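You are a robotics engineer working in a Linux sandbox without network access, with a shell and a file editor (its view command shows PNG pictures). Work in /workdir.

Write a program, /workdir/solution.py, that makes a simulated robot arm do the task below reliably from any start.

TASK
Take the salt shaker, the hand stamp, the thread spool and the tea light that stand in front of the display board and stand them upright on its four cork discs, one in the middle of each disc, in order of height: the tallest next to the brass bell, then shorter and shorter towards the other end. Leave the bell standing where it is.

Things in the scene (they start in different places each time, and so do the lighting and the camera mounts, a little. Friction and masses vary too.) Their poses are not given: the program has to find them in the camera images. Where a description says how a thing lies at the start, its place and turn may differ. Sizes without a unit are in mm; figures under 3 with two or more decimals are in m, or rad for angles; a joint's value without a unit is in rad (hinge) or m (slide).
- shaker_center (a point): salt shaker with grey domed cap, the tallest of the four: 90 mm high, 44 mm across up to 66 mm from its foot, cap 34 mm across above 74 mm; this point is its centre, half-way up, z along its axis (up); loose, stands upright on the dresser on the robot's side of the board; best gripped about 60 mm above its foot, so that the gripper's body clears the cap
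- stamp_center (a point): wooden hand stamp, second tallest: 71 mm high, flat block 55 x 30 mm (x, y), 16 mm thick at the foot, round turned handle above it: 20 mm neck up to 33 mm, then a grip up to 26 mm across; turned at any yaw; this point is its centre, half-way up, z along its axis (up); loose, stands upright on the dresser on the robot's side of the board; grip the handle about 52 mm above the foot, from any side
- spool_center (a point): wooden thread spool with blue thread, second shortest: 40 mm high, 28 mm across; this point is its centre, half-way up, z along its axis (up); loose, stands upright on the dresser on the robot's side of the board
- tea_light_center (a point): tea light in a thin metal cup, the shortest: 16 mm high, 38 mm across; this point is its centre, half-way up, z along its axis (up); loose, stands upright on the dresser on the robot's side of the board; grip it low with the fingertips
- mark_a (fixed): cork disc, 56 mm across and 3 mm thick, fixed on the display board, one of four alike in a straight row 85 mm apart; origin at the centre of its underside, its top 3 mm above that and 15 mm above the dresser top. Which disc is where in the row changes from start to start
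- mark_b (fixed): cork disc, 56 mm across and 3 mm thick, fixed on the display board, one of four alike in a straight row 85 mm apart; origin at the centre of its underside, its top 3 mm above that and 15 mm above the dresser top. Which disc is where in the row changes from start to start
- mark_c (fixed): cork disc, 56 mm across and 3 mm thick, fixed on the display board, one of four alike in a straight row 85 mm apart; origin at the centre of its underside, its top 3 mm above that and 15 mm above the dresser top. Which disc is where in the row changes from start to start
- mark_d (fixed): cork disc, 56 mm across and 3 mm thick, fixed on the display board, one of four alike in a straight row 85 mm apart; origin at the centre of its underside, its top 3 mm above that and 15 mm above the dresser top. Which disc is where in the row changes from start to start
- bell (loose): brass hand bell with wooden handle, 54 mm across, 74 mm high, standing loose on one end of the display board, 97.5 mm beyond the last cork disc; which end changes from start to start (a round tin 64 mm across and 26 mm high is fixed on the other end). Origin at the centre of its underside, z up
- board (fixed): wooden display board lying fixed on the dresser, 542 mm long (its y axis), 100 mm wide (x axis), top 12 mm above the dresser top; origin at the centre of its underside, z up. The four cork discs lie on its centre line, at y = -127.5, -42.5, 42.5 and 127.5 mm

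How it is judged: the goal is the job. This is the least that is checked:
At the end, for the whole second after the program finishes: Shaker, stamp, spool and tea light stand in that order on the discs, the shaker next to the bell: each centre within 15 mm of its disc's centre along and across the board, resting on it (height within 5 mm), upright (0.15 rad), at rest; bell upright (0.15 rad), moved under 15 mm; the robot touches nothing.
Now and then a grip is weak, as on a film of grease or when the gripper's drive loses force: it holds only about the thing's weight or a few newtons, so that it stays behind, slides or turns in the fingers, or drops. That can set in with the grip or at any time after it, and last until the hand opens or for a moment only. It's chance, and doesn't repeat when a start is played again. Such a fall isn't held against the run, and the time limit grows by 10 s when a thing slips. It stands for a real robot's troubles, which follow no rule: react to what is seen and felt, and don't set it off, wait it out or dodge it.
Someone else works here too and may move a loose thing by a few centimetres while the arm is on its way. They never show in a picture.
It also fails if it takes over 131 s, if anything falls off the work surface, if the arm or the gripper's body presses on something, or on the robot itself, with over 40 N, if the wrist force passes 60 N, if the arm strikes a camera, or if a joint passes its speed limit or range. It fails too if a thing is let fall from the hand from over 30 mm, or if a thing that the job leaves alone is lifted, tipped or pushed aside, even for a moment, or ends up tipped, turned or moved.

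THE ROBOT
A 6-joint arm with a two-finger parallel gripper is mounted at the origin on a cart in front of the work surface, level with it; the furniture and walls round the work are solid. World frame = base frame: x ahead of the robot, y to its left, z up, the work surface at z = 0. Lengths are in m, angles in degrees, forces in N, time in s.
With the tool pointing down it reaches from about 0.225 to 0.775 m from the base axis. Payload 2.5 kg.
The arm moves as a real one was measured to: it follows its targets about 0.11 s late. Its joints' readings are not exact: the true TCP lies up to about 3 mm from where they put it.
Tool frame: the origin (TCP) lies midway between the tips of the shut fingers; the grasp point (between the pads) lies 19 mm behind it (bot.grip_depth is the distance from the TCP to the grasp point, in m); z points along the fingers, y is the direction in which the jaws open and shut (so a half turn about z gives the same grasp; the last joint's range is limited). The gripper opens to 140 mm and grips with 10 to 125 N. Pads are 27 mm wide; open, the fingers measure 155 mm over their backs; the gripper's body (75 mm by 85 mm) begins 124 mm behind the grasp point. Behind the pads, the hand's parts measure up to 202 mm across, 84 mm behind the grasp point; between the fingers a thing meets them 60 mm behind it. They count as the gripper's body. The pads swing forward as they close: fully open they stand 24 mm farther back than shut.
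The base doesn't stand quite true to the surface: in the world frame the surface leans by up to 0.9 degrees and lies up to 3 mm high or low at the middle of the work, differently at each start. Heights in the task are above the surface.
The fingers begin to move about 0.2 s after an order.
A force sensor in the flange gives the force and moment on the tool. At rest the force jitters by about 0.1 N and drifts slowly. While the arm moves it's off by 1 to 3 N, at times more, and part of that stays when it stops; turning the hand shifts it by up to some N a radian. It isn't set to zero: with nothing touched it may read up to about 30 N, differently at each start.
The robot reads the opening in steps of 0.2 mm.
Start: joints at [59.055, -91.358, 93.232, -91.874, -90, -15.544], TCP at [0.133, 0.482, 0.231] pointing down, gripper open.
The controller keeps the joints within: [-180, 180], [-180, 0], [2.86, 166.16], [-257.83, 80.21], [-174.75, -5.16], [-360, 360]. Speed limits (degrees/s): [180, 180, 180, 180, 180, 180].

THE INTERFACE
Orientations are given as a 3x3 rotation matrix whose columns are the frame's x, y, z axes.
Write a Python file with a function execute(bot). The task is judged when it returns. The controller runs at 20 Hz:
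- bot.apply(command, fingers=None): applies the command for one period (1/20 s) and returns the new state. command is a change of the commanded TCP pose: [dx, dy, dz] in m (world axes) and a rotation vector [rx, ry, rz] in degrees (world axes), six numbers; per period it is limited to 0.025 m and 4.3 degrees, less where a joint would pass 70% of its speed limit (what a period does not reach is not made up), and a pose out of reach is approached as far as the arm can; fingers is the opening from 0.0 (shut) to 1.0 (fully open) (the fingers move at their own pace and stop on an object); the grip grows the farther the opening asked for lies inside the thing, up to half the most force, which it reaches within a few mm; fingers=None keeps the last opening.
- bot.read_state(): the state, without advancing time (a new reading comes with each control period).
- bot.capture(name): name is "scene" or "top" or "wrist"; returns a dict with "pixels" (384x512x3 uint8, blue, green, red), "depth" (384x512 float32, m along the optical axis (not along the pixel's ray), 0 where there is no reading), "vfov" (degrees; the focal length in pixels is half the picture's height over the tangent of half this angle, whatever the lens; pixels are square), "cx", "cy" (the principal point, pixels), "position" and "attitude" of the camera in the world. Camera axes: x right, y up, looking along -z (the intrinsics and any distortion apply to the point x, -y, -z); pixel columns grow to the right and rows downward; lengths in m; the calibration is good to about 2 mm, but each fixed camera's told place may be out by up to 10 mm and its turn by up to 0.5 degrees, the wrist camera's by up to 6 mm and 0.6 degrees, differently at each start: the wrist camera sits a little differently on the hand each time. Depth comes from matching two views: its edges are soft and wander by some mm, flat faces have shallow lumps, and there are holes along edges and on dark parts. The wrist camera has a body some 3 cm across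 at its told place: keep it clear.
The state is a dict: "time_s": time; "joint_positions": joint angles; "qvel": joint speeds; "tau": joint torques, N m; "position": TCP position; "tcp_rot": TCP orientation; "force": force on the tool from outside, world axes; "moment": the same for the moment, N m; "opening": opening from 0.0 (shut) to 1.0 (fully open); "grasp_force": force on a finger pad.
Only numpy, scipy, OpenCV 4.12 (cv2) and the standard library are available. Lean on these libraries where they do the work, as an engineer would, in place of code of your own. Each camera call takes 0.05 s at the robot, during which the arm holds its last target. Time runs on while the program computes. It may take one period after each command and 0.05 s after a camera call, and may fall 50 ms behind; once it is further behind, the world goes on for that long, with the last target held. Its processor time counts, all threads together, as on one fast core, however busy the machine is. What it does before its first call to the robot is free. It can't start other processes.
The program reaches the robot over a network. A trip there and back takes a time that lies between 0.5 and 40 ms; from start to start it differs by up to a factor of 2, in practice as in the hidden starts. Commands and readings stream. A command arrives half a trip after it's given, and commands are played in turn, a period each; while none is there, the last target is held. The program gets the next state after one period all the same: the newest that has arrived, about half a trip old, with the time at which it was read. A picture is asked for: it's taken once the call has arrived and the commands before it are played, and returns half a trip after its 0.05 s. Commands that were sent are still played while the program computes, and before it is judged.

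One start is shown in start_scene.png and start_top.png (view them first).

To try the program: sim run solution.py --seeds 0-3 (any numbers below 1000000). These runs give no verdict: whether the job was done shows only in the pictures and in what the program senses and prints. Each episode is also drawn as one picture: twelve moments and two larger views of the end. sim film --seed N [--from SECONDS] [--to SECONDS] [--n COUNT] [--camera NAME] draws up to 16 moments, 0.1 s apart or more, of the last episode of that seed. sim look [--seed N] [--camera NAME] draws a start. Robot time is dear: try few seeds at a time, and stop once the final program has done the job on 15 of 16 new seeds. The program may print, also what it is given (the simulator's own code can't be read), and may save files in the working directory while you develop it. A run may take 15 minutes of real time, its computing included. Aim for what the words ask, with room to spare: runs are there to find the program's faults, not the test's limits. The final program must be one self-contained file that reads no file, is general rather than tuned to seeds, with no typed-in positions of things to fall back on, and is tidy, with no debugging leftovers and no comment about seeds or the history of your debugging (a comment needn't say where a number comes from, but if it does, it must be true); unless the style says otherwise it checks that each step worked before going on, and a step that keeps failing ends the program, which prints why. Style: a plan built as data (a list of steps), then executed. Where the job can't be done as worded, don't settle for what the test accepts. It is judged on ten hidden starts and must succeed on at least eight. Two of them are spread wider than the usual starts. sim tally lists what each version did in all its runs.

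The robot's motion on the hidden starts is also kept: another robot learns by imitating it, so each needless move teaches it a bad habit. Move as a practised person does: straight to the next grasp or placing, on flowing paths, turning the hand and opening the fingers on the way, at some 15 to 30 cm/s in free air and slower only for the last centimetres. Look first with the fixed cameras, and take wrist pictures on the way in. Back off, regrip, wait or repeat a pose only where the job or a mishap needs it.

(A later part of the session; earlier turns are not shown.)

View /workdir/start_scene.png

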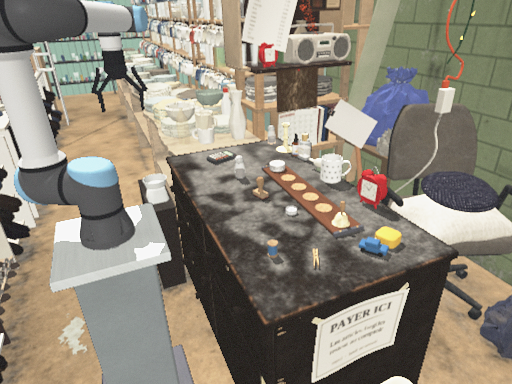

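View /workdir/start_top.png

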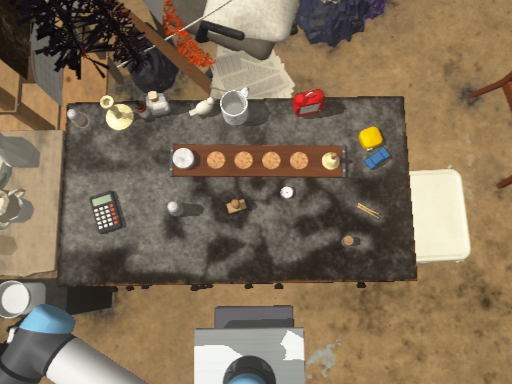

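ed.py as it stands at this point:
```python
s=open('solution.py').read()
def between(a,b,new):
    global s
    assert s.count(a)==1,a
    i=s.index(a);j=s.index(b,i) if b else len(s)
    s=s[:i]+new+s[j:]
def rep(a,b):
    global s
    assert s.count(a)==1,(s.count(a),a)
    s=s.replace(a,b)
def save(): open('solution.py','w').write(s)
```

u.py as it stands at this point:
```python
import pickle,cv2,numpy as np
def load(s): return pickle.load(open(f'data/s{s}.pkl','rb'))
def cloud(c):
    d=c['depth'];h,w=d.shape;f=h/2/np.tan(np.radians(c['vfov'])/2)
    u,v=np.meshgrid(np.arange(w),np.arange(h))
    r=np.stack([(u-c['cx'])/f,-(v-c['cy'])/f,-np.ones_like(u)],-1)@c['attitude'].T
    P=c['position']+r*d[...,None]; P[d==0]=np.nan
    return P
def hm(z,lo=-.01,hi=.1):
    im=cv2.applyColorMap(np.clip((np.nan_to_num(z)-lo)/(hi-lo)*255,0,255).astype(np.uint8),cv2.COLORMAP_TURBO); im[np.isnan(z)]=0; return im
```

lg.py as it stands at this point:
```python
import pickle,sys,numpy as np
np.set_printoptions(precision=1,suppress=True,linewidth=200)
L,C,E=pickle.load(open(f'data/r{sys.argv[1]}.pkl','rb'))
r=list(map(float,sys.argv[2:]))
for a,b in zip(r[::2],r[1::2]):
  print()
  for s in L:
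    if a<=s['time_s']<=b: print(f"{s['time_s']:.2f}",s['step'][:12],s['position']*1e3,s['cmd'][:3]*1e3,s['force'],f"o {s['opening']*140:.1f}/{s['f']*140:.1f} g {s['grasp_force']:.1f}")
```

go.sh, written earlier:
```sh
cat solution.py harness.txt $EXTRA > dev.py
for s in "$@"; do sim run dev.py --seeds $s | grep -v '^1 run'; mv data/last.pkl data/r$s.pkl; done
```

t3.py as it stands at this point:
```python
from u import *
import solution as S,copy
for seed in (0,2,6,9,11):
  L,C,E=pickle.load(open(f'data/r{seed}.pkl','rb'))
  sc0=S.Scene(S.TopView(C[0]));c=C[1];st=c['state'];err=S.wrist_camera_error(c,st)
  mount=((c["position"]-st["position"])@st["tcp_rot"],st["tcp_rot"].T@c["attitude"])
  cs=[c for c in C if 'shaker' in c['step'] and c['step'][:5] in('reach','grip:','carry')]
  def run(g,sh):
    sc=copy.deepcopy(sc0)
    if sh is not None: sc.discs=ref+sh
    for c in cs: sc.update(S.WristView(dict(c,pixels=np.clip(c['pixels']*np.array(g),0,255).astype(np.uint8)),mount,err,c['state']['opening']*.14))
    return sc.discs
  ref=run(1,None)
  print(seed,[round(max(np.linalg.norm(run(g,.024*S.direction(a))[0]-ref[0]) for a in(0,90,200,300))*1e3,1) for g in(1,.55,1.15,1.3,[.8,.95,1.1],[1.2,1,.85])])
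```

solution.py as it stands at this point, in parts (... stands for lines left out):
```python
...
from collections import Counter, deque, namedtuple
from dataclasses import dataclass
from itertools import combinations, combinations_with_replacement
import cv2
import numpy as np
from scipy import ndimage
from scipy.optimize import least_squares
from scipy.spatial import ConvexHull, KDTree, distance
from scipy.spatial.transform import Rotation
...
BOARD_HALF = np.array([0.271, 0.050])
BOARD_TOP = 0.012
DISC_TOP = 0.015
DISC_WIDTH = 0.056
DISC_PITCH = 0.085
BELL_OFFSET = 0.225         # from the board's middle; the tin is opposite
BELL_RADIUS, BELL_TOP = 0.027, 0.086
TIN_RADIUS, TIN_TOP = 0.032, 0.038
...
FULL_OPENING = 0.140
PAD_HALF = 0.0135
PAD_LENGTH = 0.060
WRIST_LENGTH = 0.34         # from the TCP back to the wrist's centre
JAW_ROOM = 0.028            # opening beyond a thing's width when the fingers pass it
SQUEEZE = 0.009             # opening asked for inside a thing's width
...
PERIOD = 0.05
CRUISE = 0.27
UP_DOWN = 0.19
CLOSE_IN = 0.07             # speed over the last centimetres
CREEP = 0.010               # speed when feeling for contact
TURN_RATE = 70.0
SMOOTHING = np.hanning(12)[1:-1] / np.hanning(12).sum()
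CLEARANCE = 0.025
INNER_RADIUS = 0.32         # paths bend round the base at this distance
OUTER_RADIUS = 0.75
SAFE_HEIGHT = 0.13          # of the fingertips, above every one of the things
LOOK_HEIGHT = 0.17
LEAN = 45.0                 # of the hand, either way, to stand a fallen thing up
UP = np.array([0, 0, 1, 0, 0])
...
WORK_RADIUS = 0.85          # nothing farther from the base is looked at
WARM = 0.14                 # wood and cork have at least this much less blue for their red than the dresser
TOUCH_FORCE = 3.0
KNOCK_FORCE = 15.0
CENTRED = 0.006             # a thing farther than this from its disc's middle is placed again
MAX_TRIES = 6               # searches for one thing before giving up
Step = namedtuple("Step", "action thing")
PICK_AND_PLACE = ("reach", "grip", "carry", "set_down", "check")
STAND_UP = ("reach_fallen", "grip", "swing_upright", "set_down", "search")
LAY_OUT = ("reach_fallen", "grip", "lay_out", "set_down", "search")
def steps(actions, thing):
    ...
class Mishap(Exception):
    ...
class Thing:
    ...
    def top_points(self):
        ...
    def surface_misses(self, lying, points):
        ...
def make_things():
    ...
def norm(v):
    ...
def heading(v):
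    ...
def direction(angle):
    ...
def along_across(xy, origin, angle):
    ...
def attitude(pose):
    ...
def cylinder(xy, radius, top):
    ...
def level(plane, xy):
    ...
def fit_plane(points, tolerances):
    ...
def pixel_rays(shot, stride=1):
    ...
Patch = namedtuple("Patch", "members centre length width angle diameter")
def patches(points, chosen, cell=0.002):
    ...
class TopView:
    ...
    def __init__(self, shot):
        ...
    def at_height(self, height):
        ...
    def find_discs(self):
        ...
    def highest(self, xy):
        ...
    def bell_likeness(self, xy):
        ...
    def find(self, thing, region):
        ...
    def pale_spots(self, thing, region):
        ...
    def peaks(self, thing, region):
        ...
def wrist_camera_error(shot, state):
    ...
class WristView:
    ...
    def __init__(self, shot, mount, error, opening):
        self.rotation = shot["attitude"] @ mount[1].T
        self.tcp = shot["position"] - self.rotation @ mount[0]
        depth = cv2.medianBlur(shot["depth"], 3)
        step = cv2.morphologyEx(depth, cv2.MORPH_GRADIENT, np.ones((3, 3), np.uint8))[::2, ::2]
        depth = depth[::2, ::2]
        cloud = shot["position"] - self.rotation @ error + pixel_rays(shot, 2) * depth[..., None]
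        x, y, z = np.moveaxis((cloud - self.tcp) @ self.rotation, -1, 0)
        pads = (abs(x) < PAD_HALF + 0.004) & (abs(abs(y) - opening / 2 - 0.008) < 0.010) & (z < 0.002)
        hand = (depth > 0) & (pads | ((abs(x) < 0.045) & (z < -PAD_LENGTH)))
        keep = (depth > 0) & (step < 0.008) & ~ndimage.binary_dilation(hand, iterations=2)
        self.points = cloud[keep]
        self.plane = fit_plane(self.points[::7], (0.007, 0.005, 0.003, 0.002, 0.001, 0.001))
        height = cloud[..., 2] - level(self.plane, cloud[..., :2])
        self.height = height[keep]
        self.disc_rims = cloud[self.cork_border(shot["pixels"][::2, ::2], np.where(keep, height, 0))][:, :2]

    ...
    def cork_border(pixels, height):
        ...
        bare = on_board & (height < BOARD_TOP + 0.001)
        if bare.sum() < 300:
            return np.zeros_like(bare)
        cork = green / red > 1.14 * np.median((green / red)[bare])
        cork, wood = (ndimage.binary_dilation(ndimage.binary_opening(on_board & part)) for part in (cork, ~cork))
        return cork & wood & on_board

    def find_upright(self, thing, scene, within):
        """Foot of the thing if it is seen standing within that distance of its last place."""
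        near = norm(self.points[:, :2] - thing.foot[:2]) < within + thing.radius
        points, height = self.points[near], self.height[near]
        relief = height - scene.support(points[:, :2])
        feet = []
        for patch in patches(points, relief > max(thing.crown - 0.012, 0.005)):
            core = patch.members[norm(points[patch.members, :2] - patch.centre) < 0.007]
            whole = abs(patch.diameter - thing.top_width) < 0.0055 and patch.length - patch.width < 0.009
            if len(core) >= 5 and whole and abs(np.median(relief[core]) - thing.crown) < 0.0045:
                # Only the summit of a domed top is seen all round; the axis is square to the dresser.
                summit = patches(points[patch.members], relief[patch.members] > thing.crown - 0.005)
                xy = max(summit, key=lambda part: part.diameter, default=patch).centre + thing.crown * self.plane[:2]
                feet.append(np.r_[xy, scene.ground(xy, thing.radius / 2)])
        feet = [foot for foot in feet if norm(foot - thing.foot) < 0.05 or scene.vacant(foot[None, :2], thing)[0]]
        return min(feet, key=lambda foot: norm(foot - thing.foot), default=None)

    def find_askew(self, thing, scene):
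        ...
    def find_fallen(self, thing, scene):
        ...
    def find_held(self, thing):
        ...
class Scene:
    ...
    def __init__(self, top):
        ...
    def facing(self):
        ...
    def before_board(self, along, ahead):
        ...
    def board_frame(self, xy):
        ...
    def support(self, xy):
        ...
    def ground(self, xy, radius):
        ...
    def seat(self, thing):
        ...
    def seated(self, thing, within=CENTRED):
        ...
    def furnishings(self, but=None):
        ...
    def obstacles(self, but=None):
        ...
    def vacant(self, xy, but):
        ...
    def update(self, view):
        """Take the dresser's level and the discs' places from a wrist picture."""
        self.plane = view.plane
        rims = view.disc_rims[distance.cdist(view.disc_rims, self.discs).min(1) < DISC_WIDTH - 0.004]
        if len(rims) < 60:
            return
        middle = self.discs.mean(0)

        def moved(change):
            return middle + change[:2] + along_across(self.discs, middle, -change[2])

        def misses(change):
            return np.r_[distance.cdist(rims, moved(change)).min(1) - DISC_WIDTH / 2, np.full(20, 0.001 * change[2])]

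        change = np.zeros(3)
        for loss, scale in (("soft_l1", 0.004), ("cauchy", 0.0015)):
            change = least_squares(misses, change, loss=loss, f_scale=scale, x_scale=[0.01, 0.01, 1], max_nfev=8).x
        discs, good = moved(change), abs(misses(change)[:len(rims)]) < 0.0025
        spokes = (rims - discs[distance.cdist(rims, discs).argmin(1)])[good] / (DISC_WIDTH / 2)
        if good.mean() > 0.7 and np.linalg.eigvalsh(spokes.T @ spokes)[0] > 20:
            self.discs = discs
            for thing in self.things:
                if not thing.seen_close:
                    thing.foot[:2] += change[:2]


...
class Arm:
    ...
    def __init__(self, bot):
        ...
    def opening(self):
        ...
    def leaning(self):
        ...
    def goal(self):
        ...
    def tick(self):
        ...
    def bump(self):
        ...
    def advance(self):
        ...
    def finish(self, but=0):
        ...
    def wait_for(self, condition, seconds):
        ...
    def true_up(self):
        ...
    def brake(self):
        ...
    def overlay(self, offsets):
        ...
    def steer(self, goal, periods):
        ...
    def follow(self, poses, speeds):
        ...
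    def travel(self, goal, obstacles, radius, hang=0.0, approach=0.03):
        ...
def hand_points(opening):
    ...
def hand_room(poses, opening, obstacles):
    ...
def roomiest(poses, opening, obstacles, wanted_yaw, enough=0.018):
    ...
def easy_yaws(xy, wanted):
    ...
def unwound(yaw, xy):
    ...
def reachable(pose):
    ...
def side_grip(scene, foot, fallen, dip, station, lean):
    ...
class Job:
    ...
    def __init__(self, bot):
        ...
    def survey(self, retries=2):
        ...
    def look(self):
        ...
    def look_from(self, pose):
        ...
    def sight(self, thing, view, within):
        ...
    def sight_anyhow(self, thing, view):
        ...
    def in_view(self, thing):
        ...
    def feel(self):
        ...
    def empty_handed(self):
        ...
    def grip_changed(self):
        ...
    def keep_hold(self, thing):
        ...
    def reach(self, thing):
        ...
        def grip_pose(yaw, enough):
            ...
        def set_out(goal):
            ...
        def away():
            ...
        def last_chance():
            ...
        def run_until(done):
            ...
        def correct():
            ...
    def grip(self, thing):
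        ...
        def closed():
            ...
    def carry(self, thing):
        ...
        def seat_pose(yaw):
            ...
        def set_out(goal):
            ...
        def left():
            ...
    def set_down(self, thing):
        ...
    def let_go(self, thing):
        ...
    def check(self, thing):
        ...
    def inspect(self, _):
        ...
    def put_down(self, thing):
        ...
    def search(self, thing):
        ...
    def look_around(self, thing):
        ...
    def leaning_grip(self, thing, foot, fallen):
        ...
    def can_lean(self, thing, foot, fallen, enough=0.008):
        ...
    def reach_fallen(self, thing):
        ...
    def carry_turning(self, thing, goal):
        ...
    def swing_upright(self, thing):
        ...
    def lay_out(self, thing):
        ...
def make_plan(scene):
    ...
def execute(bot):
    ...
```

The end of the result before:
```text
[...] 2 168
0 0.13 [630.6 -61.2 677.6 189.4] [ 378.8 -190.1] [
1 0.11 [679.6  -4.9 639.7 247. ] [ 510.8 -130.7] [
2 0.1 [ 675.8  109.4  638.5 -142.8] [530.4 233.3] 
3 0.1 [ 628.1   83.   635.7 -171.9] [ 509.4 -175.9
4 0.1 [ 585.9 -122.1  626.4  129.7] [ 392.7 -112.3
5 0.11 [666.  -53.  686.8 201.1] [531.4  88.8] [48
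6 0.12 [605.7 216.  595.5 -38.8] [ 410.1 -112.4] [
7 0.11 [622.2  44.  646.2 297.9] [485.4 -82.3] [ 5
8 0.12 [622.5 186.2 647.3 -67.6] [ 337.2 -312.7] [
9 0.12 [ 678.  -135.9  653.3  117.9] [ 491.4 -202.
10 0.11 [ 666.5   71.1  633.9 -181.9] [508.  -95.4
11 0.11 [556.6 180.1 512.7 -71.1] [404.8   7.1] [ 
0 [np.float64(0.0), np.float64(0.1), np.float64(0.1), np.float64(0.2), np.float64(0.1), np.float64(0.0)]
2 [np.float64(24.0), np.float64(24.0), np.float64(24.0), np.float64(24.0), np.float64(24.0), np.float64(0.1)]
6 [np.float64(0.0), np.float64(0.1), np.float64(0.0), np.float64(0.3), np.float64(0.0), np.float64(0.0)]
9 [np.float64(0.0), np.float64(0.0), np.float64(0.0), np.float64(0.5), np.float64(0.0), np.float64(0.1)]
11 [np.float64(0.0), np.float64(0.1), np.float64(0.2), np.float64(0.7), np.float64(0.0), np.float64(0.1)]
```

```bash
cd /workdir; python3 - <<'E'
from ed import *
between("        change = np.zeros(3)\n        for loss","        discs, good =",'''        shifts = np.mgrid[-0.024:0.024:9j, -0.024:0.024:9j].reshape(2, -1).T
        rough = distance.cdist((rims[::4] - shifts[:, None]).reshape(-1, 2), self.discs).min(1) - DISC_WIDTH / 2
        guess = shifts[np.minimum(abs(rough), 0.008).reshape(len(shifts), -1).sum(1).argmin()]
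        change = least_squares(misses, np.r_[guess, 0], method="dogbox", loss="cauchy", f_scale=0.002,
                               x_scale=[0.01, 0.01, 1], max_nfev=12).x
''')
rep(', method="dogbox", loss="cauchy", f_scale=0.002',', loss="soft_l1", f_scale=0.001')
rep("np.mgrid[-0.024:0.024:9j, -0.024:0.024:9j]","np.mgrid[-0.027:0.027:10j, -0.027:0.027:10j]")
save()
E
OPENBLAS_NUM_THREADS=1 python3 t3.py | sed 's/np.float64//g'
```

```text
0 [(0.0), (0.1), (0.1), (0.3), (0.1), (0.1)]
2 [(0.0), (0.0), (0.1), (0.4), (0.1), (0.1)]
6 [(0.0), (0.1), (0.0), (0.3), (0.0), (0.1)]
9 [(0.0), (0.0), (0.0), (0.5), (0.0), (0.1)]
11 [(0.0), (0.1), (0.1), (0.7), (0.0), (0.1)]
```

```bash
cd /workdir; rm -f data/r*.pkl; bash go.sh 20 21 22 23 | grep -v drawn
```

```text
seed 20: ran (33.63 s, 0.28 s of it while the program computed)
  peaks (forces smoothed over 0.04 s; joint_speed as a share of its limit): {'wrist_N': 12.05, 'joint_speed': 0.37}; upsets: ['shaker was moved 26 mm at 1.6 s']
  printed:
    salt shaker @3.2 [428. 153.  -1.] load [ 1.1 -0.  41. ] 33.7mm 61N gap 1.3 61N crept 1.4 off [ 0.9 -1.4  0. ]
    hand stamp @9.1 [ 354. -388.    4.] load [ 0.4  0.  33. ] 22.2mm 61N gap 1.4 61N crept 1.3 off [ 1.  -0.8  0. ]
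    thread spool @15.1 [428.  15.   0.] load [0.9 0.  8.1] 25.1mm 61N gap 1.5 61N crept 1.6 off [-0.2  0.3 -0. ]
    tea light @19.7 [440. 216.  -1.] load [0.1 0.  4.6] 33.2mm 61N gap 1.3 61N crept 1.3 off [ 0.4 -0.4  0. ]
    The salt shaker seems to have left its place.
    final [-4.7 -9.9] [-2.6 -0.5] [-0.2  0.3] [ 0.4 -0.4]
     search @23.5 [566. -44.  17.] None  [-4.6 -9.8  0. ]
    In step 'carry': the salt shaker did not come up with the fingers.
    salt shaker @25.3 [566. -46.  17.] load [ 0.5  0.  40.9] 33.7mm 61N gap 1.4 2N search @26.7 [567. -48.  17.] None  [ -0.7 -14.8   0.1]
    salt shaker @28.6 [566. -47.  17.] load [ 1.6 -0.  41. ] 33.5mm 61N gap 1.4 61N crept 1.3 off [ 0.  -0.3  0. ]
    final [-1.9  2.1] [-0.9 -1. ] [ 0.5 -1.3] [0.1 0.7]
    All four things stand on their discs.
seed 21: ran (26.02 s, 0.23 s of it while the program computed)
  peaks (forces smoothed over 0.04 s; joint_speed as a share of its limit): {'wrist_N': 9.27, 'joint_speed': 0.25}
  printed:
    salt shaker @4.0 [544. -92.   2.] load [ 0.2 -0.  41.2] 33.9mm 61N gap 1.3 60N crept 1.3 off [-0.8 -2.6  0. ]
    hand stamp @9.4 [414. 278.   1.] load [-0.2 -0.  33. ] 22.6mm 61N gap 1.4 61N crept 1.3 off [-0.3 -0.4  0. ]
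    thread spool @15.1 [522.  14.   2.] load [ 0.4 -0.   8.1] 25.2mm 61N gap 1.3 61N crept 1.4 off [-0.1 -0.7  0. ]
    tea light @20.2 [ 411. -344.    6.] load [ 0.4 -0.   4.5] 32.2mm 61N gap 1.6 61N crept 1.5 off [-0.4 -0.5  0. ]
    final [-2.4 -3.9] [-1.1 -1.6] [-0.5 -0.5] [-0.2 -1.3]
    All four things stand on their discs.
seed 22: ran (27.28 s, 0.24 s of it while the program computed)
  peaks (forces smoothed over 0.04 s; joint_speed as a share of its limit): {'wrist_N': 9.25, 'joint_speed': 0.26}
  printed:
    salt shaker @4.6 [ 577. -261.    1.] load [ 0.3  0.  41.6] 33.5mm 61N gap 1.3 61N crept 1.5 off [ 0.  -1.7  0. ]
    hand stamp @10.8 [372. 215.   0.] load [ 0.4 -0.  33.5] 22.4mm 61N gap 1.4 61N crept 1.9 off [-0.3 -0.6  0. ]
    thread spool @16.6 [426.  12.   1.] load [-0.1  0.   8.4] 25.1mm 61N gap 1.2 61N crept 1.4 off [-0.6 -0.4  0. ]
    tea light @21.7 [489. 201.  -1.] load [-0.  -0.   4.8] 33.0mm 61N gap 1.3 61N crept 1.7 off [ 0.1  0.1 -0. ]
    final [-0.5 -0.1] [-1.   0.5] [-0. -1.] [0.5 0. ]
    All four things stand on their discs.
seed 23: ran (25.67 s, 0.23 s of it while the program computed)
  peaks (forces smoothed over 0.04 s; joint_speed as a share of its limit): {'wrist_N': 14.21, 'joint_speed': 0.25}; upsets: ['stamp was moved 27 mm at 1.9 s']
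  printed:
    salt shaker @3.9 [477. -90.   5.] load [ 1.1 -0.  41.4] 33.2mm 61N gap 1.7 61N crept 1.8 off [-0.5 -0.6  0. ]
    hand stamp @9.5 [532. 284.   3.] load [ 1.4 -0.  33.1] 22.2mm 61N gap 1.5 61N crept 1.4 off [-0.2  0.9 -0. ]
    thread spool @15.3 [ 451. -211.    6.] load [-0.1  0.   8.3] 25.1mm 61N gap 1.2 61N crept 1.3 off [-0.1 -0.3  0. ]
    tea light @20.3 [445. -18.   4.] load [ 0.5 -0.   4.8] 32.2mm 61N gap 1.4 61N crept 1.7 off [-0.6 -0.2  0. ]
    final [-1.1 -2.5] [-1.1  0.4] [ 0.2 -0.2] [ 0.3 -1.8]
    All four things stand on their discs.
```

```bash
cd /workdir; cat > rp4.py <<'E'
from u import *
import solution as S,sys
np.set_printoptions(precision=1,suppress=True,linewidth=200)
L,C,E=pickle.load(open(f'data/r{sys.argv[1]}.pkl','rb'))
sc=S.Scene(S.TopView(C[0]));c=C[1];st=c['state'];err=S.wrist_camera_error(c,st);print(err*1e3,sc.discs*1e3)
mount=((c["position"]-st["position"])@st["tcp_rot"],st["tcp_rot"].T@c["attitude"])
for i,c in enumerate(C[2:],2):
    v=S.WristView(c,mount,err,c['state']['opening']*.14);sc.update(v);t=sc.things[0]
    f=v.find_upright(t,sc,.9)
    print(i,round(c['t'],1),c['step'],v.tcp*1e3,round(S.heading(v.rotation[:,0])),None if f is None else (f*1e3,(f[:2]-sc.discs[0])*1e3),sc.discs[0]*1e3)
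E
python3 rp4.py 20; python3 lg.py 20 6.4 7.3 | cut -c1-120;python3 lg.py 20 11.3 14.2 | cut -c1-120
```

```text
[ 1.1  0.9 -2.1] [[565.9 -44.8]
 [564.9  40.2]
 [563.9 125.1]
 [562.9 210.1]]
2 1.9 reach:salt shaker [372.5 207.5 168.5] 17 (array([427.7, 154. ,  -1.2]), array([-138.2,  198.8])) [565.9 -44.8]
3 2.4 reach:salt shaker [427.8 150.9 136.2] 2 (array([428.1, 153.2,  -0.9]), array([-137.8,  198.1])) [565.9 -44.8]
4 3.3 grip:salt shaker [428.  153.2  40.7] 1 (array([429.2, 153.4,  -0.9]), array([-136.7,  198.2])) [565.9 -44.8]
5 3.9 carry:salt shaker [427.8 153.2  46.1] 1 None [565.9 -44.8]
6 4.8 carry:salt shaker [520.1  20.3  86.9] 1 None [565.9 -44.8]
7 5.1 carry:salt shaker [558.3 -35.3  81.7] 1 None [565.9 -44.8]
8 6.1 check:salt shaker [564.8 -44.9  58.7] 1 (array([566.8, -46.3,  17.3]), array([ 0.9, -1.4])) [565.9 -44.8]
9 8.4 reach:hand stamp [ 357.6 -381.7  118. ] 1 None [565.9 -44.8]
10 9.2 grip:hand stamp [ 354.2 -387.5   37.1] 1 None [565.9 -44.8]
11 9.8 carry:hand stamp [ 354.4 -387.    43. ] 1 None [565.9 -44.8]
12 11.9 carry:hand stamp [558.3  26.6 132.8] 1 (array([565.9, -44.9,  16.9]), array([ -0.6, -11.1])) [566.4 -33.8]
13 12.2 carry:hand stamp [564.   42.1  78.5] 1 (array([567.2, -45. ,  16.9]), array([  0.7, -11.2])) [566.4 -33.8]
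14 13.1 check:hand stamp [565.4  51.2  49.5] 1 (array([567.4, -45.1,  17. ]), array([  0.9, -11.3])) [566.4 -33.8]
15 14.1 reach:thread spool [502.6  35.4 110.5] 1 (array([565.5, -44.5,  16.6]), array([ -1. , -10.7])) [566.4 -33.8]
16 14.4 reach:thread spool [439.1  18.9  92.9] 0 (array([562.5, -44.9,  16.2]), array([ -3.9, -11. ])) [566.4 -33.8]
17 15.2 grip:thread spool [428.3  15.1   9. ] 0 None [571.  -34.2]
18 15.8 carry:thread spool [428.4  15.3  14.4] 0 None [571. -34.]
19 16.5 carry:thread spool [505.5  81.9  64.1] 0 None [571. -34.]
20 16.8 carry:thread spool [556.8 127.   53.3] 0 None [571. -34.]
21 17.8 check:thread spool [566.7 135.9  23.9] 0 None [571. -34.]
22 19.1 reach:tea light [449.9 211.4  66.2] 1 None [571. -34.]
23 19.8 grip:tea light [439.9 216.1   3.5] 1 None [571. -34.]
24 20.4 carry:tea light [439.9 216.1   9.1] 1 None [571. -34.]
25 20.8 carry:tea light [477.  217.7  41.7] 1 None [571. -34.]
26 21.2 carry:tea light [555.6 220.5  41.9] 1 None [571. -34.]
27 22.1 check:tea light [565.7 220.9  19.8] 1 None [571. -34.]
28 23.5 inspect:tea light [528.9  93.4 169.5] 1 (array([566.3, -43.9,  16.7]), array([-4.7, -9.9])) [571. -34.]
29 23.5 search:salt shaker [528.7  92.9 169.8] 1 (array([566.5, -43.8,  16.8]), array([-4.6, -9.8])) [571. -34.]
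30 24.1 reach:salt shaker [538.   59.1 169.2] 1 (array([566.5, -44.8,  16.9]), array([ -0.8, -12. ])) [567.3 -32.8]
31 24.5 reach:salt shaker [563.2 -31.5 158.7] 1 (array([566. , -45.8,  17.2]), array([ -1.3, -13. ])) [567.3 -32.8]
32 25.4 grip:salt shaker [565.9 -45.8  58.7] 1 (array([566.4, -46.2,  17.3]), array([ -0.9, -13.4])) [567.3 -32.8]
33 25.9 carry:salt shaker [566.6 -45.6  60.3] 1 (array([566.4, -46.9,  17.2]), array([ -0.9, -14.1])) [567.3 -32.8]
34 26.0 carry:salt shaker [566.1 -45.3  62.8] 1 (array([566.3, -46. ,  17.3]), array([ -1. , -13.3])) [567.3 -32.8]
35 26.3 put_down:salt shaker [566.3 -43.1  71.4] 1 (array([564.8, -43.3,  17.2]), array([ -2.5, -10.5])) [567.3 -32.8]
36 26.7 search:salt shaker [566.2 -42.7  72.6] 1 (array([566.6, -47.6,  17.3]), array([ -0.7, -14.8])) [567.3 -32.8]
37 27.5 reach:salt shaker [566.4 -44.  131.4] -10 (array([566. , -46.9,  17.3]), array([ -1.3, -14.1])) [567.3 -32.8]
38 28.7 grip:salt shaker [565.9 -46.9  58.9] -44 (array([567.6, -47.6,  17.3]), array([  0.3, -14.8])) [567.3 -32.8]
39 29.3 carry:salt shaker [565.8 -46.5  63.6] -43 (array([568.7, -47.9,  17.3]), array([  1.4, -15.1])) [567.3 -32.8]
40 29.4 carry:salt shaker [566.  -45.6  69.8] -43 None [567.3 -32.8]
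41 29.8 carry:salt shaker [566.1 -35.5  81.2] -33 None [567.3 -32.8]
42 30.7 check:salt shaker [565.9 -32.   58.7] -29 (array([567.3, -33.1,  17.1]), array([ 0. , -0.3])) [567.3 -32.8]
43 32.1 inspect:salt shaker [526.3  92.  169.5] 0 (array([565.4, -30.7,  16.6]), array([-1.9,  2.1])) [567.3 -32.8]

6.44 reach:hand s [564.6 -44.8  64.8] [0.  0.  6.4] [18.6 -6.1  1. ] o 66.1/66.0 g 0.0
6.49 reach:hand s [564.6 -44.8  69.4] [0.  0.  7.9] [18.9 -6.4  0.9] o 66.1/66.0 g 0.0
6.54 reach:hand s [564.6 -44.8  75.6] [-0.  -0.   8.8] [18.7 -6.5  0.6] o 66.1/66.0 g 0.0
6.59 reach:hand s [564.7 -44.8  83.1] [-0.2 -0.3  9.1] [19.1 -7.   0.5] o 66.1/66.0 g 0.0
6.64 reach:hand s [564.7 -45.   91.5] [-0.7 -1.1  8.6] [18.9 -5.4  1.6] o 66.1/66.0 g 0.0
6.69 reach:hand s [564.4 -45.6 100.2] [-1.5 -2.4  7.5] [18.4 -4.7  2.3] o 66.1/66.0 g 0.0
6.74 reach:hand s [563.7 -47.  108.5] [-2.6 -4.2  6. ] [19.4 -3.6  2.2] o 66.1/66.0 g 0.0
6.79 reach:hand s [562.1 -49.6 115.8] [-3.9 -6.3  4.3] [19.4 -4.   2.5] o 66.1/66.0 g 0.0
6.84 reach:hand s [559.5 -53.9 121.8] [-5.1 -8.2  2.7] [19.3 -4.7  2.6] o 66.1/54.0 g 0.0
6.89 reach:hand s [555.8 -60.1 126.2] [-6.1 -9.8  1.4] [19.6 -4.7  3. ] o 66.1/54.0 g 0.0
6.94 reach:hand s [550.9 -68.  129.1] [ -6.7 -10.9   0.5] [18.8 -5.4  3.4] o 66.1/54.0 g 0.0
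6.99 reach:hand s [545.1 -77.4 130.9] [ -7.  -11.4   0.1] [18.9 -5.2  3.6] o 66.1/54.0 g 0.0
7.04 reach:hand s [538.7 -87.9 131.7] [ -7.1 -11.5  -0. ] [19.1 -5.2  3.4] o 56.3/54.0 g 0.0
7.09 reach:hand s [531.8 -98.9 132.1] [ -7.1 -11.5  -0. ] [19.2 -5.6  2.3] o 54.1/54.0 g 0.0
7.14 reach:hand s [ 524.8 -110.3  132.2] [ -7.1 -11.5  -0. ] [19.2 -5.7  1.9] o 53.9/54.0 g 0.0
7.19 reach:hand s [ 517.8 -121.7  132.2] [ -7.1 -11.5  -0. ] [19.9 -5.   2.8] o 53.9/54.0 g 0.0
7.24 reach:hand s [ 510.7 -133.2  132.2] [ -7.1 -11.5  -0. ] [19.9 -5.5  2. ] o 53.9/54.0 g 0.0
7.29 reach:hand s [ 503.7 -144.6  132.1] [ -7.1 -11.5  -0.1] [19.2 -4.3  1.3] o 53.9/54.0 g 0.0

11.30 carry:hand s [498.8 -94.4 156.6] [ 5.8 11.8  2.2] [18.2 -5.9  2.3] o 22.2/17.0 g 60.9
11.35 carry:hand s [504.6 -82.6 159.3] [ 5.9 11.9  1.6] [18.8 -5.9  2. ] o 22.2/17.0 g 60.9
11.40 carry:hand s [510.4 -70.8 161.6] [ 5.9 12.   1. ] [18.7 -7.8  2.4] o 22.2/17.0 g 60.9
11.45 carry:hand s [516.3 -58.9 163.3] [ 5.9 12.1  0.5] [18.9 -6.1  1.8] o 22.2/17.0 g 60.9
11.50 carry:hand s [522.2 -46.9 164.4] [ 5.9 12.   0. ] [19.2 -6.1  1.9] o 22.2/17.0 g 60.9
11.55 carry:hand s [528.  -34.9 164.9] [ 5.7 11.5 -0.8] [19.2 -7.4  1.9] o 22.2/17.0 g 60.9
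11.60 carry:hand s [533.9 -23.1 164.9] [ 5.2 10.6 -2.1] [18.9 -5.8  2.5] o 22.2/17.0 g 60.9
11.65 carry:hand s [539.4 -11.8 164. ] [ 4.6  9.3 -4. ] [18.6 -4.8  2.9] o 22.2/17.0 g 60.9
11.70 carry:hand s [544.6  -1.4 161.7] [ 3.7  7.6 -6.3] [19.5 -6.2  2.7] o 22.2/17.0 g 60.9
11.75 carry:hand s [549.1   7.8 157.6] [ 2.9  5.9 -8.7] [18.7 -4.6  3.1] o 22.2/17.0 g 60.9
11.80 carry:hand s [552.9  15.5 151.3] [  2.2   4.5 -10.7] [19.1 -4.2  3.2] o 22.2/17.0 g 60.9
11.85 carry:hand s [556.   21.7 143. ] [  1.7   3.4 -12. ] [19.3 -4.4  3.1] o 22.2/17.0 g 60.9
11.90 carry:hand s [558.3  26.5 132.8] [  1.3   2.6 -12.4] [19.1 -4.8  3. ] o 22.2/17.0 g 60.9
12.00 carry:hand s [560.4  32.6 113.4] [  1.1   2.5 -11.9] [18.6 -6.1  1.2] o 22.2/17.0 g 60.9
12.05 carry:hand s [561.8  34.4 106.1] [  0.9   2.9 -10.6] [18.4 -6.9  3.4] o 22.2/17.0 g 60.9
12.10 carry:hand s [562.8  36.6  96.9] [ 0.7  3.  -9.1] [19.2 -6.1  2.1] o 22.2/17.0 g 60.9
12.15 carry:hand s [563.5  39.3  87.3] [ 0.5  2.8 -7.4] [19.1 -6.2  0.9] o 22.2/17.0 g 60.9
12.20 carry:hand s [564.   42.1  78.5] [ 0.3  2.5 -5.7] [18.8 -5.8  0.6] o 22.2/17.0 g 60.9
12.30 set_down:han [564.5  46.5  66.5] [ 0.2  1.9 -4.3] [18.6 -6.5  1.3] o 22.2/17.0 g 60.9
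12.35 set_down:han [564.9  47.9  63.2] [ 0.1  1.2 -3.2] [18.9 -6.5  2.3] o 22.2/17.0 g 60.9
12.40 set_down:han [565.1  49.3  59.9] [ 0.   0.4 -2.3] [18.3 -5.7  1.8] o 22.2/17.0 g 60.9
12.45 set_down:han [565.2  50.3  56.9] [ 0.   0.  -1.5] [17.7 -5.6  1. ] o 22.2/17.0 g 60.9
12.50 set_down:han [565.3  50.8  54.6] [ 0.   0.  -0.9] [18.4 -5.7  0.6] o 22.2/17.0 g 60.9
12.55 set_down:han [565.3  51.1  52.9] [ 0.  0. -1.] [18.5 -5.9  1.3] o 22.2/17.0 g 60.9
12.60 set_down:han [565.3  51.2  51.7] [ 0.   0.  -0.7] [18.6 -6.   1.4] o 22.2/17.0 g 60.9
12.65 set_down:han [565.3  51.2  50.7] [ 0.   0.  -0.5] [18.6 -6.3  1.4] o 22.2/17.0 g 60.9
12.70 set_down:han [565.3  51.2  50. ] [ 0.   0.  -0.5] [18.8 -6.   1.7] o 22.2/17.0 g 60.9
12.75 set_down:han [565.4  51.1  49.5] [ 0.   0.  -0.5] [17.9 -7.   7.7] o 22.2/17.0 g 61.5
12.80 set_down:han [565.8  51.   49.4] [0.  0.  1.2] [17.3 -6.8 11.3] o 22.2/54.0 g 61.7
12.85 set_down:han [565.7  51.   49.5] [0. 0. 0.] [17.6 -6.3  6.1] o 22.2/54.0 g 61.2
12.90 set_down:han [565.6  51.1  49.6] [0. 0. 0.] [17.9 -6.2  4.4] o 22.2/54.0 g 61.1
12.95 set_down:han [565.6  51.1  49.6] [0. 0. 0.] [18.4 -6.   4.1] o 22.2/54.0 g 61.1
13.00 set_down:han [565.4  51.2  49.5] [0. 0. 0.] [18.3 -5.9  1.8] o 32.2/54.0 g 0.0
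13.05 set_down:han [565.4  51.2  49.5] [0. 0. 0.] [18.3 -5.7  2.1] o 44.7/54.0 g 0.0
13.10 set_down:han [565.4  51.2  49.5] [0. 0. 0.] [18.2 -5.8  2.1] o 53.5/54.0 g 0.0
13.20 reach:thread [565.4  51.2  49.5] [0.  0.  0.1] [18.3 -5.8  2. ] o 53.9/54.0 g 0.0
13.25 reach:thread [565.4  51.2  49.6] [0.  0.  0.6] [18.2 -5.8  2. ] o 53.9/54.0 g 0.0
13.30 reach:thread [565.3  51.2  49.8] [0.  0.  1.6] [18.4 -5.7  1.5] o 53.9/54.0 g 0.0
13.35 reach:thread [565.3  51.2  50.7] [0.  0.  3.1] [17.9 -5.2  1.2] o 53.9/54.0 g 0.0
13.40 reach:thread [565.2  51.2  52.4] [0.  0.  4.7] [18.5 -5.6  0.8] o 53.9/54.0 g 0.0
13.45 reach:thread [565.2  51.2  55.5] [0.  0.  6.4] [18.4 -6.1  1.4] o 53.9/54.0 g 0.0
13.50 reach:thread [565.2  51.2  60.2] [-0.1 -0.   7.8] [18.9 -5.7  1.4] o 53.9/54.0 g 0.0
13.55 reach:thread [565.2  51.2  66.3] [-0.5 -0.1  8.5] [18.4 -5.3  1.4] o 53.9/54.0 g 0.0
13.60 reach:thread [565.1  51.1  73.7] [-1.4 -0.3  8.3] [18.5 -6.   1.8] o 53.9/54.0 g 0.0
13.65 reach:thread [564.4  50.9  81.7] [-3.  -0.7  7.3] [19.2 -5.   2.3] o 53.9/54.0 g 0.0
13.70 reach:thread [562.9  50.5  89.6] [-5.1 -1.3  5.8] [20.6 -5.6  2.3] o 53.9/54.0 g 0.0
13.75 reach:thread [559.7  49.7  96.7] [-7.4 -1.8  4.1] [19.8 -5.4  2.9] o 53.9/54.0 g 0.0
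13.80 reach:thread [554.6  48.4 102.4] [-9.6 -2.4  2.4] [20.6 -5.7  2.4] o 53.9/56.0 g 0.0
13.85 reach:thread [547.3  46.6 106.6] [-11.4  -2.8   1. ] [19.7 -4.6  2.1] o 53.9/56.0 g 0.0
13.90 reach:thread [538.1  44.2 109.4] [-12.4  -3.1  -0.1] [19.5 -6.1  2.3] o 53.9/56.0 g 0.0
13.95 reach:thread [527.2  41.5 110.7] [-12.9  -3.2  -0.8] [19.2 -4.8  2.4] o 53.9/56.0 g 0.0
14.00 reach:thread [515.2  38.6 111. ] [-13.   -3.2  -1.3] [20.3 -5.5  2.1] o 55.9/56.0 g 0.0
14.05 reach:thread [502.7  35.4 110.5] [-12.9  -3.2  -1.7] [20.7 -6.1  1.4] o 55.9/56.0 g 0.0
14.15 reach:thread [481.6  30.4 108.5] [-12.2  -3.1  -2.2] [18.9 -5.5  1. ] o 55.9/56.0 g 0.0
14.20 reach:thread [473.6  28.3 107.3] [-10.9  -2.9  -3. ] [20.5 -6.2  2.8] o 55.9/56.0 g 0.0
```

```bash
cd /workdir; cat > rp5.py <<'E'
from u import *
import solution as S,sys
L,C,E=pickle.load(open(f'data/r{sys.argv[1]}.pkl','rb'))
c=C[1];st=c['state'];err=S.wrist_camera_error(c,st)
mount=((c["position"]-st["position"])@st["tcp_rot"],st["tcp_rot"].T@c["attitude"])
f=S.WristView.cork_border;ims=[]
def g(p,h):
    m=f(p,h);q=p.copy();q[m]=(255,0,0);r=p[...,1]/(p[...,2]+1.)
    ims.append(cv2.resize(np.hstack([q,hm(r,.4,1),hm(h,.008,.02)]),None,fx=2.4,fy=2.4,interpolation=0));return m
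S.WristView.cork_border=staticmethod(g)
for i in map(int,sys.argv[2:]): S.WristView(C[i],mount,err,C[i]['state']['opening']*.14)
cv2.imwrite('a.png',np.vstack(ims))
E
python3 rp5.py 20 6 7 28
```

View /workdir/a.png

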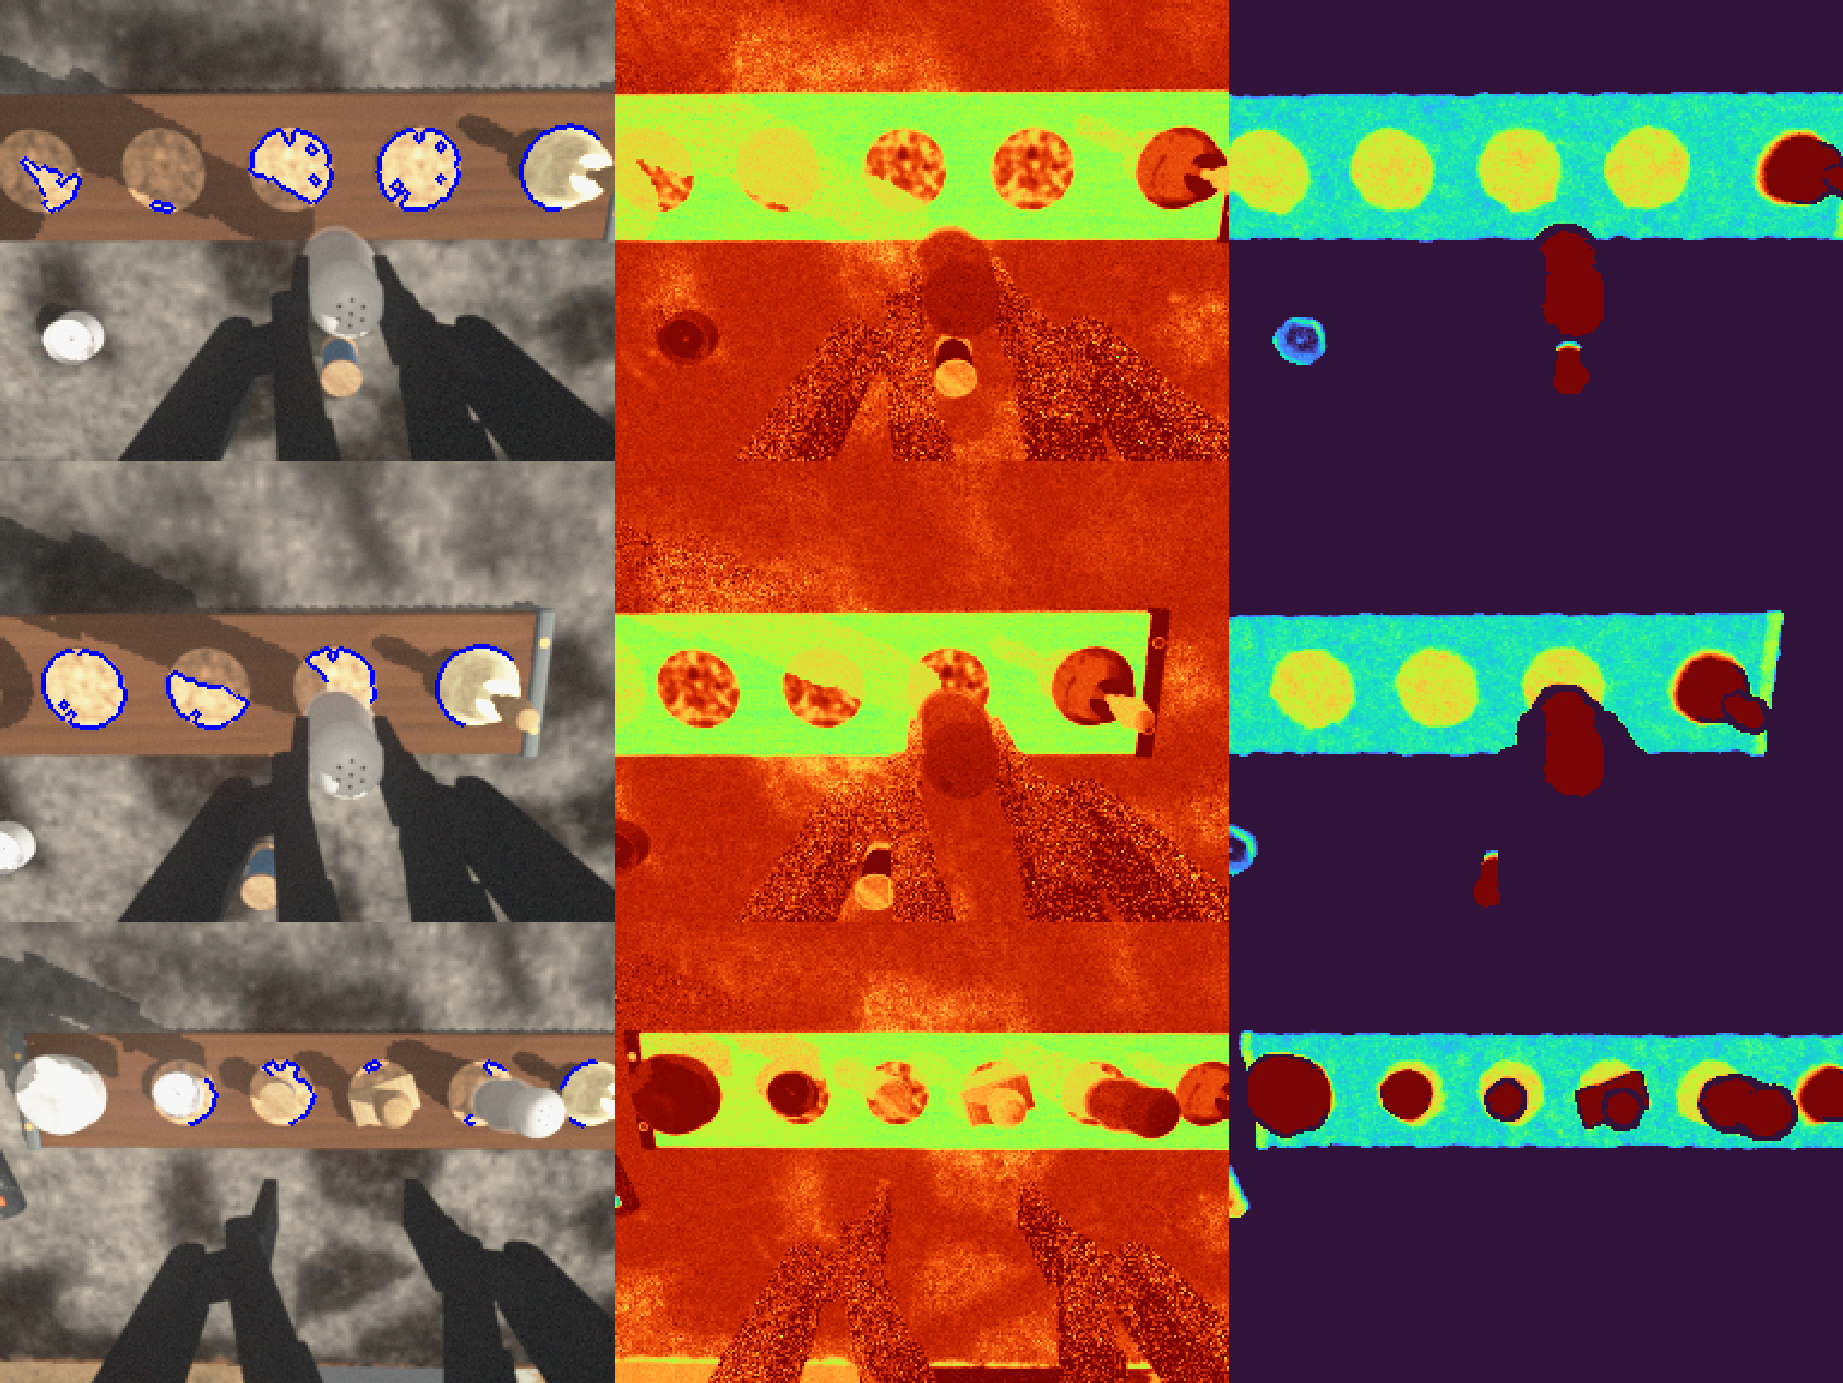

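```bash
cd /workdir; python3 - <<'E'
from ed import *
between("        self.disc_rims = cloud[","    def find_upright",'''        self.disc_rims = cloud[self.cork_border(np.where(keep, height, 0))][:, :2]

    @staticmethod
    def cork_border(height):
        """The pixels where the board steps up to a disc; unlike colour, this shows in shadow too."""
        step = DISC_TOP - BOARD_TOP
        bare = abs(height - BOARD_TOP) < 0.7 * step
        if bare.sum() < 300:
            return np.zeros_like(bare)
        rise = (height - np.median(height[bare])) / step
        wood, cork = (ndimage.binary_dilation(ndimage.binary_opening(abs(rise - tier) < 0.5)) for tier in (0, 1))
        return wood & cork

''')
rep("abs(misses(change)[:len(rims)]) < 0.0025","abs(misses(change)[:len(rims)]) < 0.003")
rep("good.mean() > 0.7","good.mean() > 0.65")
save()
E
cat > rp6.py <<'E'
from u import *
import solution as S,sys,time
np.set_printoptions(precision=1,suppress=True,linewidth=250)
T=[]
for seed in sys.argv[1:]:
  L,C,E=pickle.load(open(f'data/r{seed}.pkl','rb'))
  sc=S.Scene(S.TopView(C[0]));c=C[1];st=c['state'];err=S.wrist_camera_error(c,st)
  mount=((c["position"]-st["position"])@st["tcp_rot"],st["tcp_rot"].T@c["attitude"]);o=[]
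  for i,c in enumerate(C[2:],2):
    t=time.process_time();v=S.WristView(c,mount,err,c['state']['opening']*.14);d=sc.discs;sc.update(v);T.append(time.process_time()-t)
    r=S.distance.cdist(v.disc_rims,sc.discs).min(1);r=r[r<.052]
    if len(r)>=60 or c['step'][:5]=='check': o.append(f"{c['step'][:3]} n{len(r)} g{np.mean(abs(r-.028)<.003):.2f}"+(str((sc.discs-sc.top_discs).mean(0)*1e3) if d is not sc.discs else ' REJ'))
  print(seed,' | '.join(o))
print(np.percentile(T,[50,100])*1e3)
E
OPENBLAS_NUM_THREADS=1 python3 rp6.py 20 21 22 23
```

```text
20 rea n255 g0.96[ 4.  11.6] | rea n545 g0.98[ 3.9 11.6] | gri n380 g1.00[ 5.3 11.6] | car n386 g1.00[ 5.2 11.7] | car n730 g0.98[ 2.9 10.6] | car n491 g0.98[ 2.2 10.5] | che n506 g0.98[ 2.5 10.4] | car n509 g0.97[ 2.1 10.5] | car n589 g0.98[ 3.  10.5] | che n630 g1.00[ 3.4 10.5] | rea n533 g0.98[ 2.8 10.9] | rea n405 g1.00[ 3.2 11.4] | gri n267 g1.00[ 4.1 11.3] | car n267 g1.00[ 3.8 11.3] | car n642 g0.99[ 3.8 10.8] | car n518 g1.00[ 3.9 10.5] | che n473 g1.00[ 4.1 10.5] | rea n427 g1.00[ 4.5 11.6] | gri n300 g1.00[ 5.7 11.6] | car n299 g1.00[ 5.7 11.6] | car n436 g1.00[ 4.8 11.2] | car n320 g1.00[ 4.7 10.3] | che n321 g1.00[ 4.9 10.4] | ins n346 g0.98[ 2.5 11. ] | sea n358 g0.98[ 2.7 11.1] | rea n344 g0.97[ 2.5 11. ] | rea n346 g0.95[ 1.6 10.5] | gri n327 g0.99[ 2.4 10.4] | car n338 g1.00[ 2.4 10.4] | car n324 g0.99[ 2.2 10.2] | put n325 g1.00[ 2.2 10.3] | sea n327 g1.00[ 2.4 10.2] | rea n347 g0.95[ 1.6 11.5] | gri n106 g0.99[ 3.3 11. ] | car n228 g1.00[ 3.3 11.6] | car n267 g0.99[ 2.9 11.8] | car n379 g0.98[ 2.8 11.7] | che n351 g1.00[ 2.9 11.3] | ins n323 g0.98[ 3.  11.2]
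21 rea n277 g0.99[-4.  -8.6] | rea n691 g0.98[-5.7 -8.8] | gri n860 g1.00[-5.6 -8.3] | car n870 g1.00[-5.6 -8.1] | car n688 g0.99[-5.2 -8.7] | car n485 g0.99[-4.7 -9.2] | che n380 g0.98[-4.5 -9.1] | car n524 g0.96[-5.  -9.7] | car n507 g1.00[-5.3 -9.2] | che n474 g0.99[-5.2 -9. ] | rea n478 g0.98[-4.9 -9.1] | rea n422 g1.00[-4.5 -8.4] | gri n293 g1.00[-4. -8.] | car n290 g1.00[-4.1 -7.9] | car n655 g1.00[-5.2 -8.6] | car n561 g0.99[-5.7 -8.8] | che n525 g1.00[-6.1 -8.5] | car n409 g1.00[-7.  -8.3] | car n394 g0.99[-6.4 -8.8] | che n407 g1.00[-6.6 -8.5] | ins n342 g0.98[-5.8 -9.5]
22 rea n246 g0.98[0.3 4.4] | gri n95 g1.00[0.4 5.4] | car n93 g1.00[0.6 4.5] | car n526 g0.94[1.5 4.1] | car n499 g0.96[1.8 3.8] | che n502 g0.98[1.6 3.7] | car n704 g0.98[3.1 4.9] | car n598 g0.98[2.7 4.1] | che n582 g0.98[2.5 4. ] | car n659 g0.99[3.1 5.3] | car n504 g0.99[3.4 4.5] | che n447 g1.00[3.7 4.2] | car n404 g1.00[4.7 5.8] | car n321 g0.98[4.6 4.9] | che n311 g0.99[4.4 4.8] | ins n315 g0.97[2.8 4.6]
23 rea n142 g0.99[-1.5  7.5] | rea n532 g0.95[-2.7  7.3] | gri n498 g1.00[-1.8  7.8] | car n478 g0.99[-1.7  7.9] | car n663 g0.96[-1.3  8.2] | car n459 g0.98[-0.9  8.2] | che n407 g0.99[-0.6  8.3] | rea n339 g0.98[-0.8  8. ] | rea n298 g1.00[-0.9  8.2] | rea n270 g0.99[-0.8  8.5] | gri n153 g1.00[-0.2  8.2] | car n177 g0.99[-0.6  8. ] | car n495 g0.98[-2.  8.] | car n524 g0.98[-1.4  7.9] | che n523 g1.00[-1.1  8. ] | rea n212 g0.99[-3.1  7.7] | gri n90 g1.00[-2.   7.6] | car n95 g1.00[-2.2  7.6] | car n460 g1.00[-1.9  8. ] | car n567 g1.00[-1.4  7.8] | che n569 g1.00[-1.   8.1] | rea n562 g0.99[-1.4  7.9] | rea n332 g1.00[-1.   7.5] | gri n219 g1.00[-0.6  8. ] | car n233 g1.00[-0.7  7.8] | car n492 g1.00[-1.5  8. ] | car n365 g0.99[-1.8  7.9] | che n414 g1.00[-1.2  8.1] | ins n344 g0.97[-2.2  7.2]
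[10. 13.]
```

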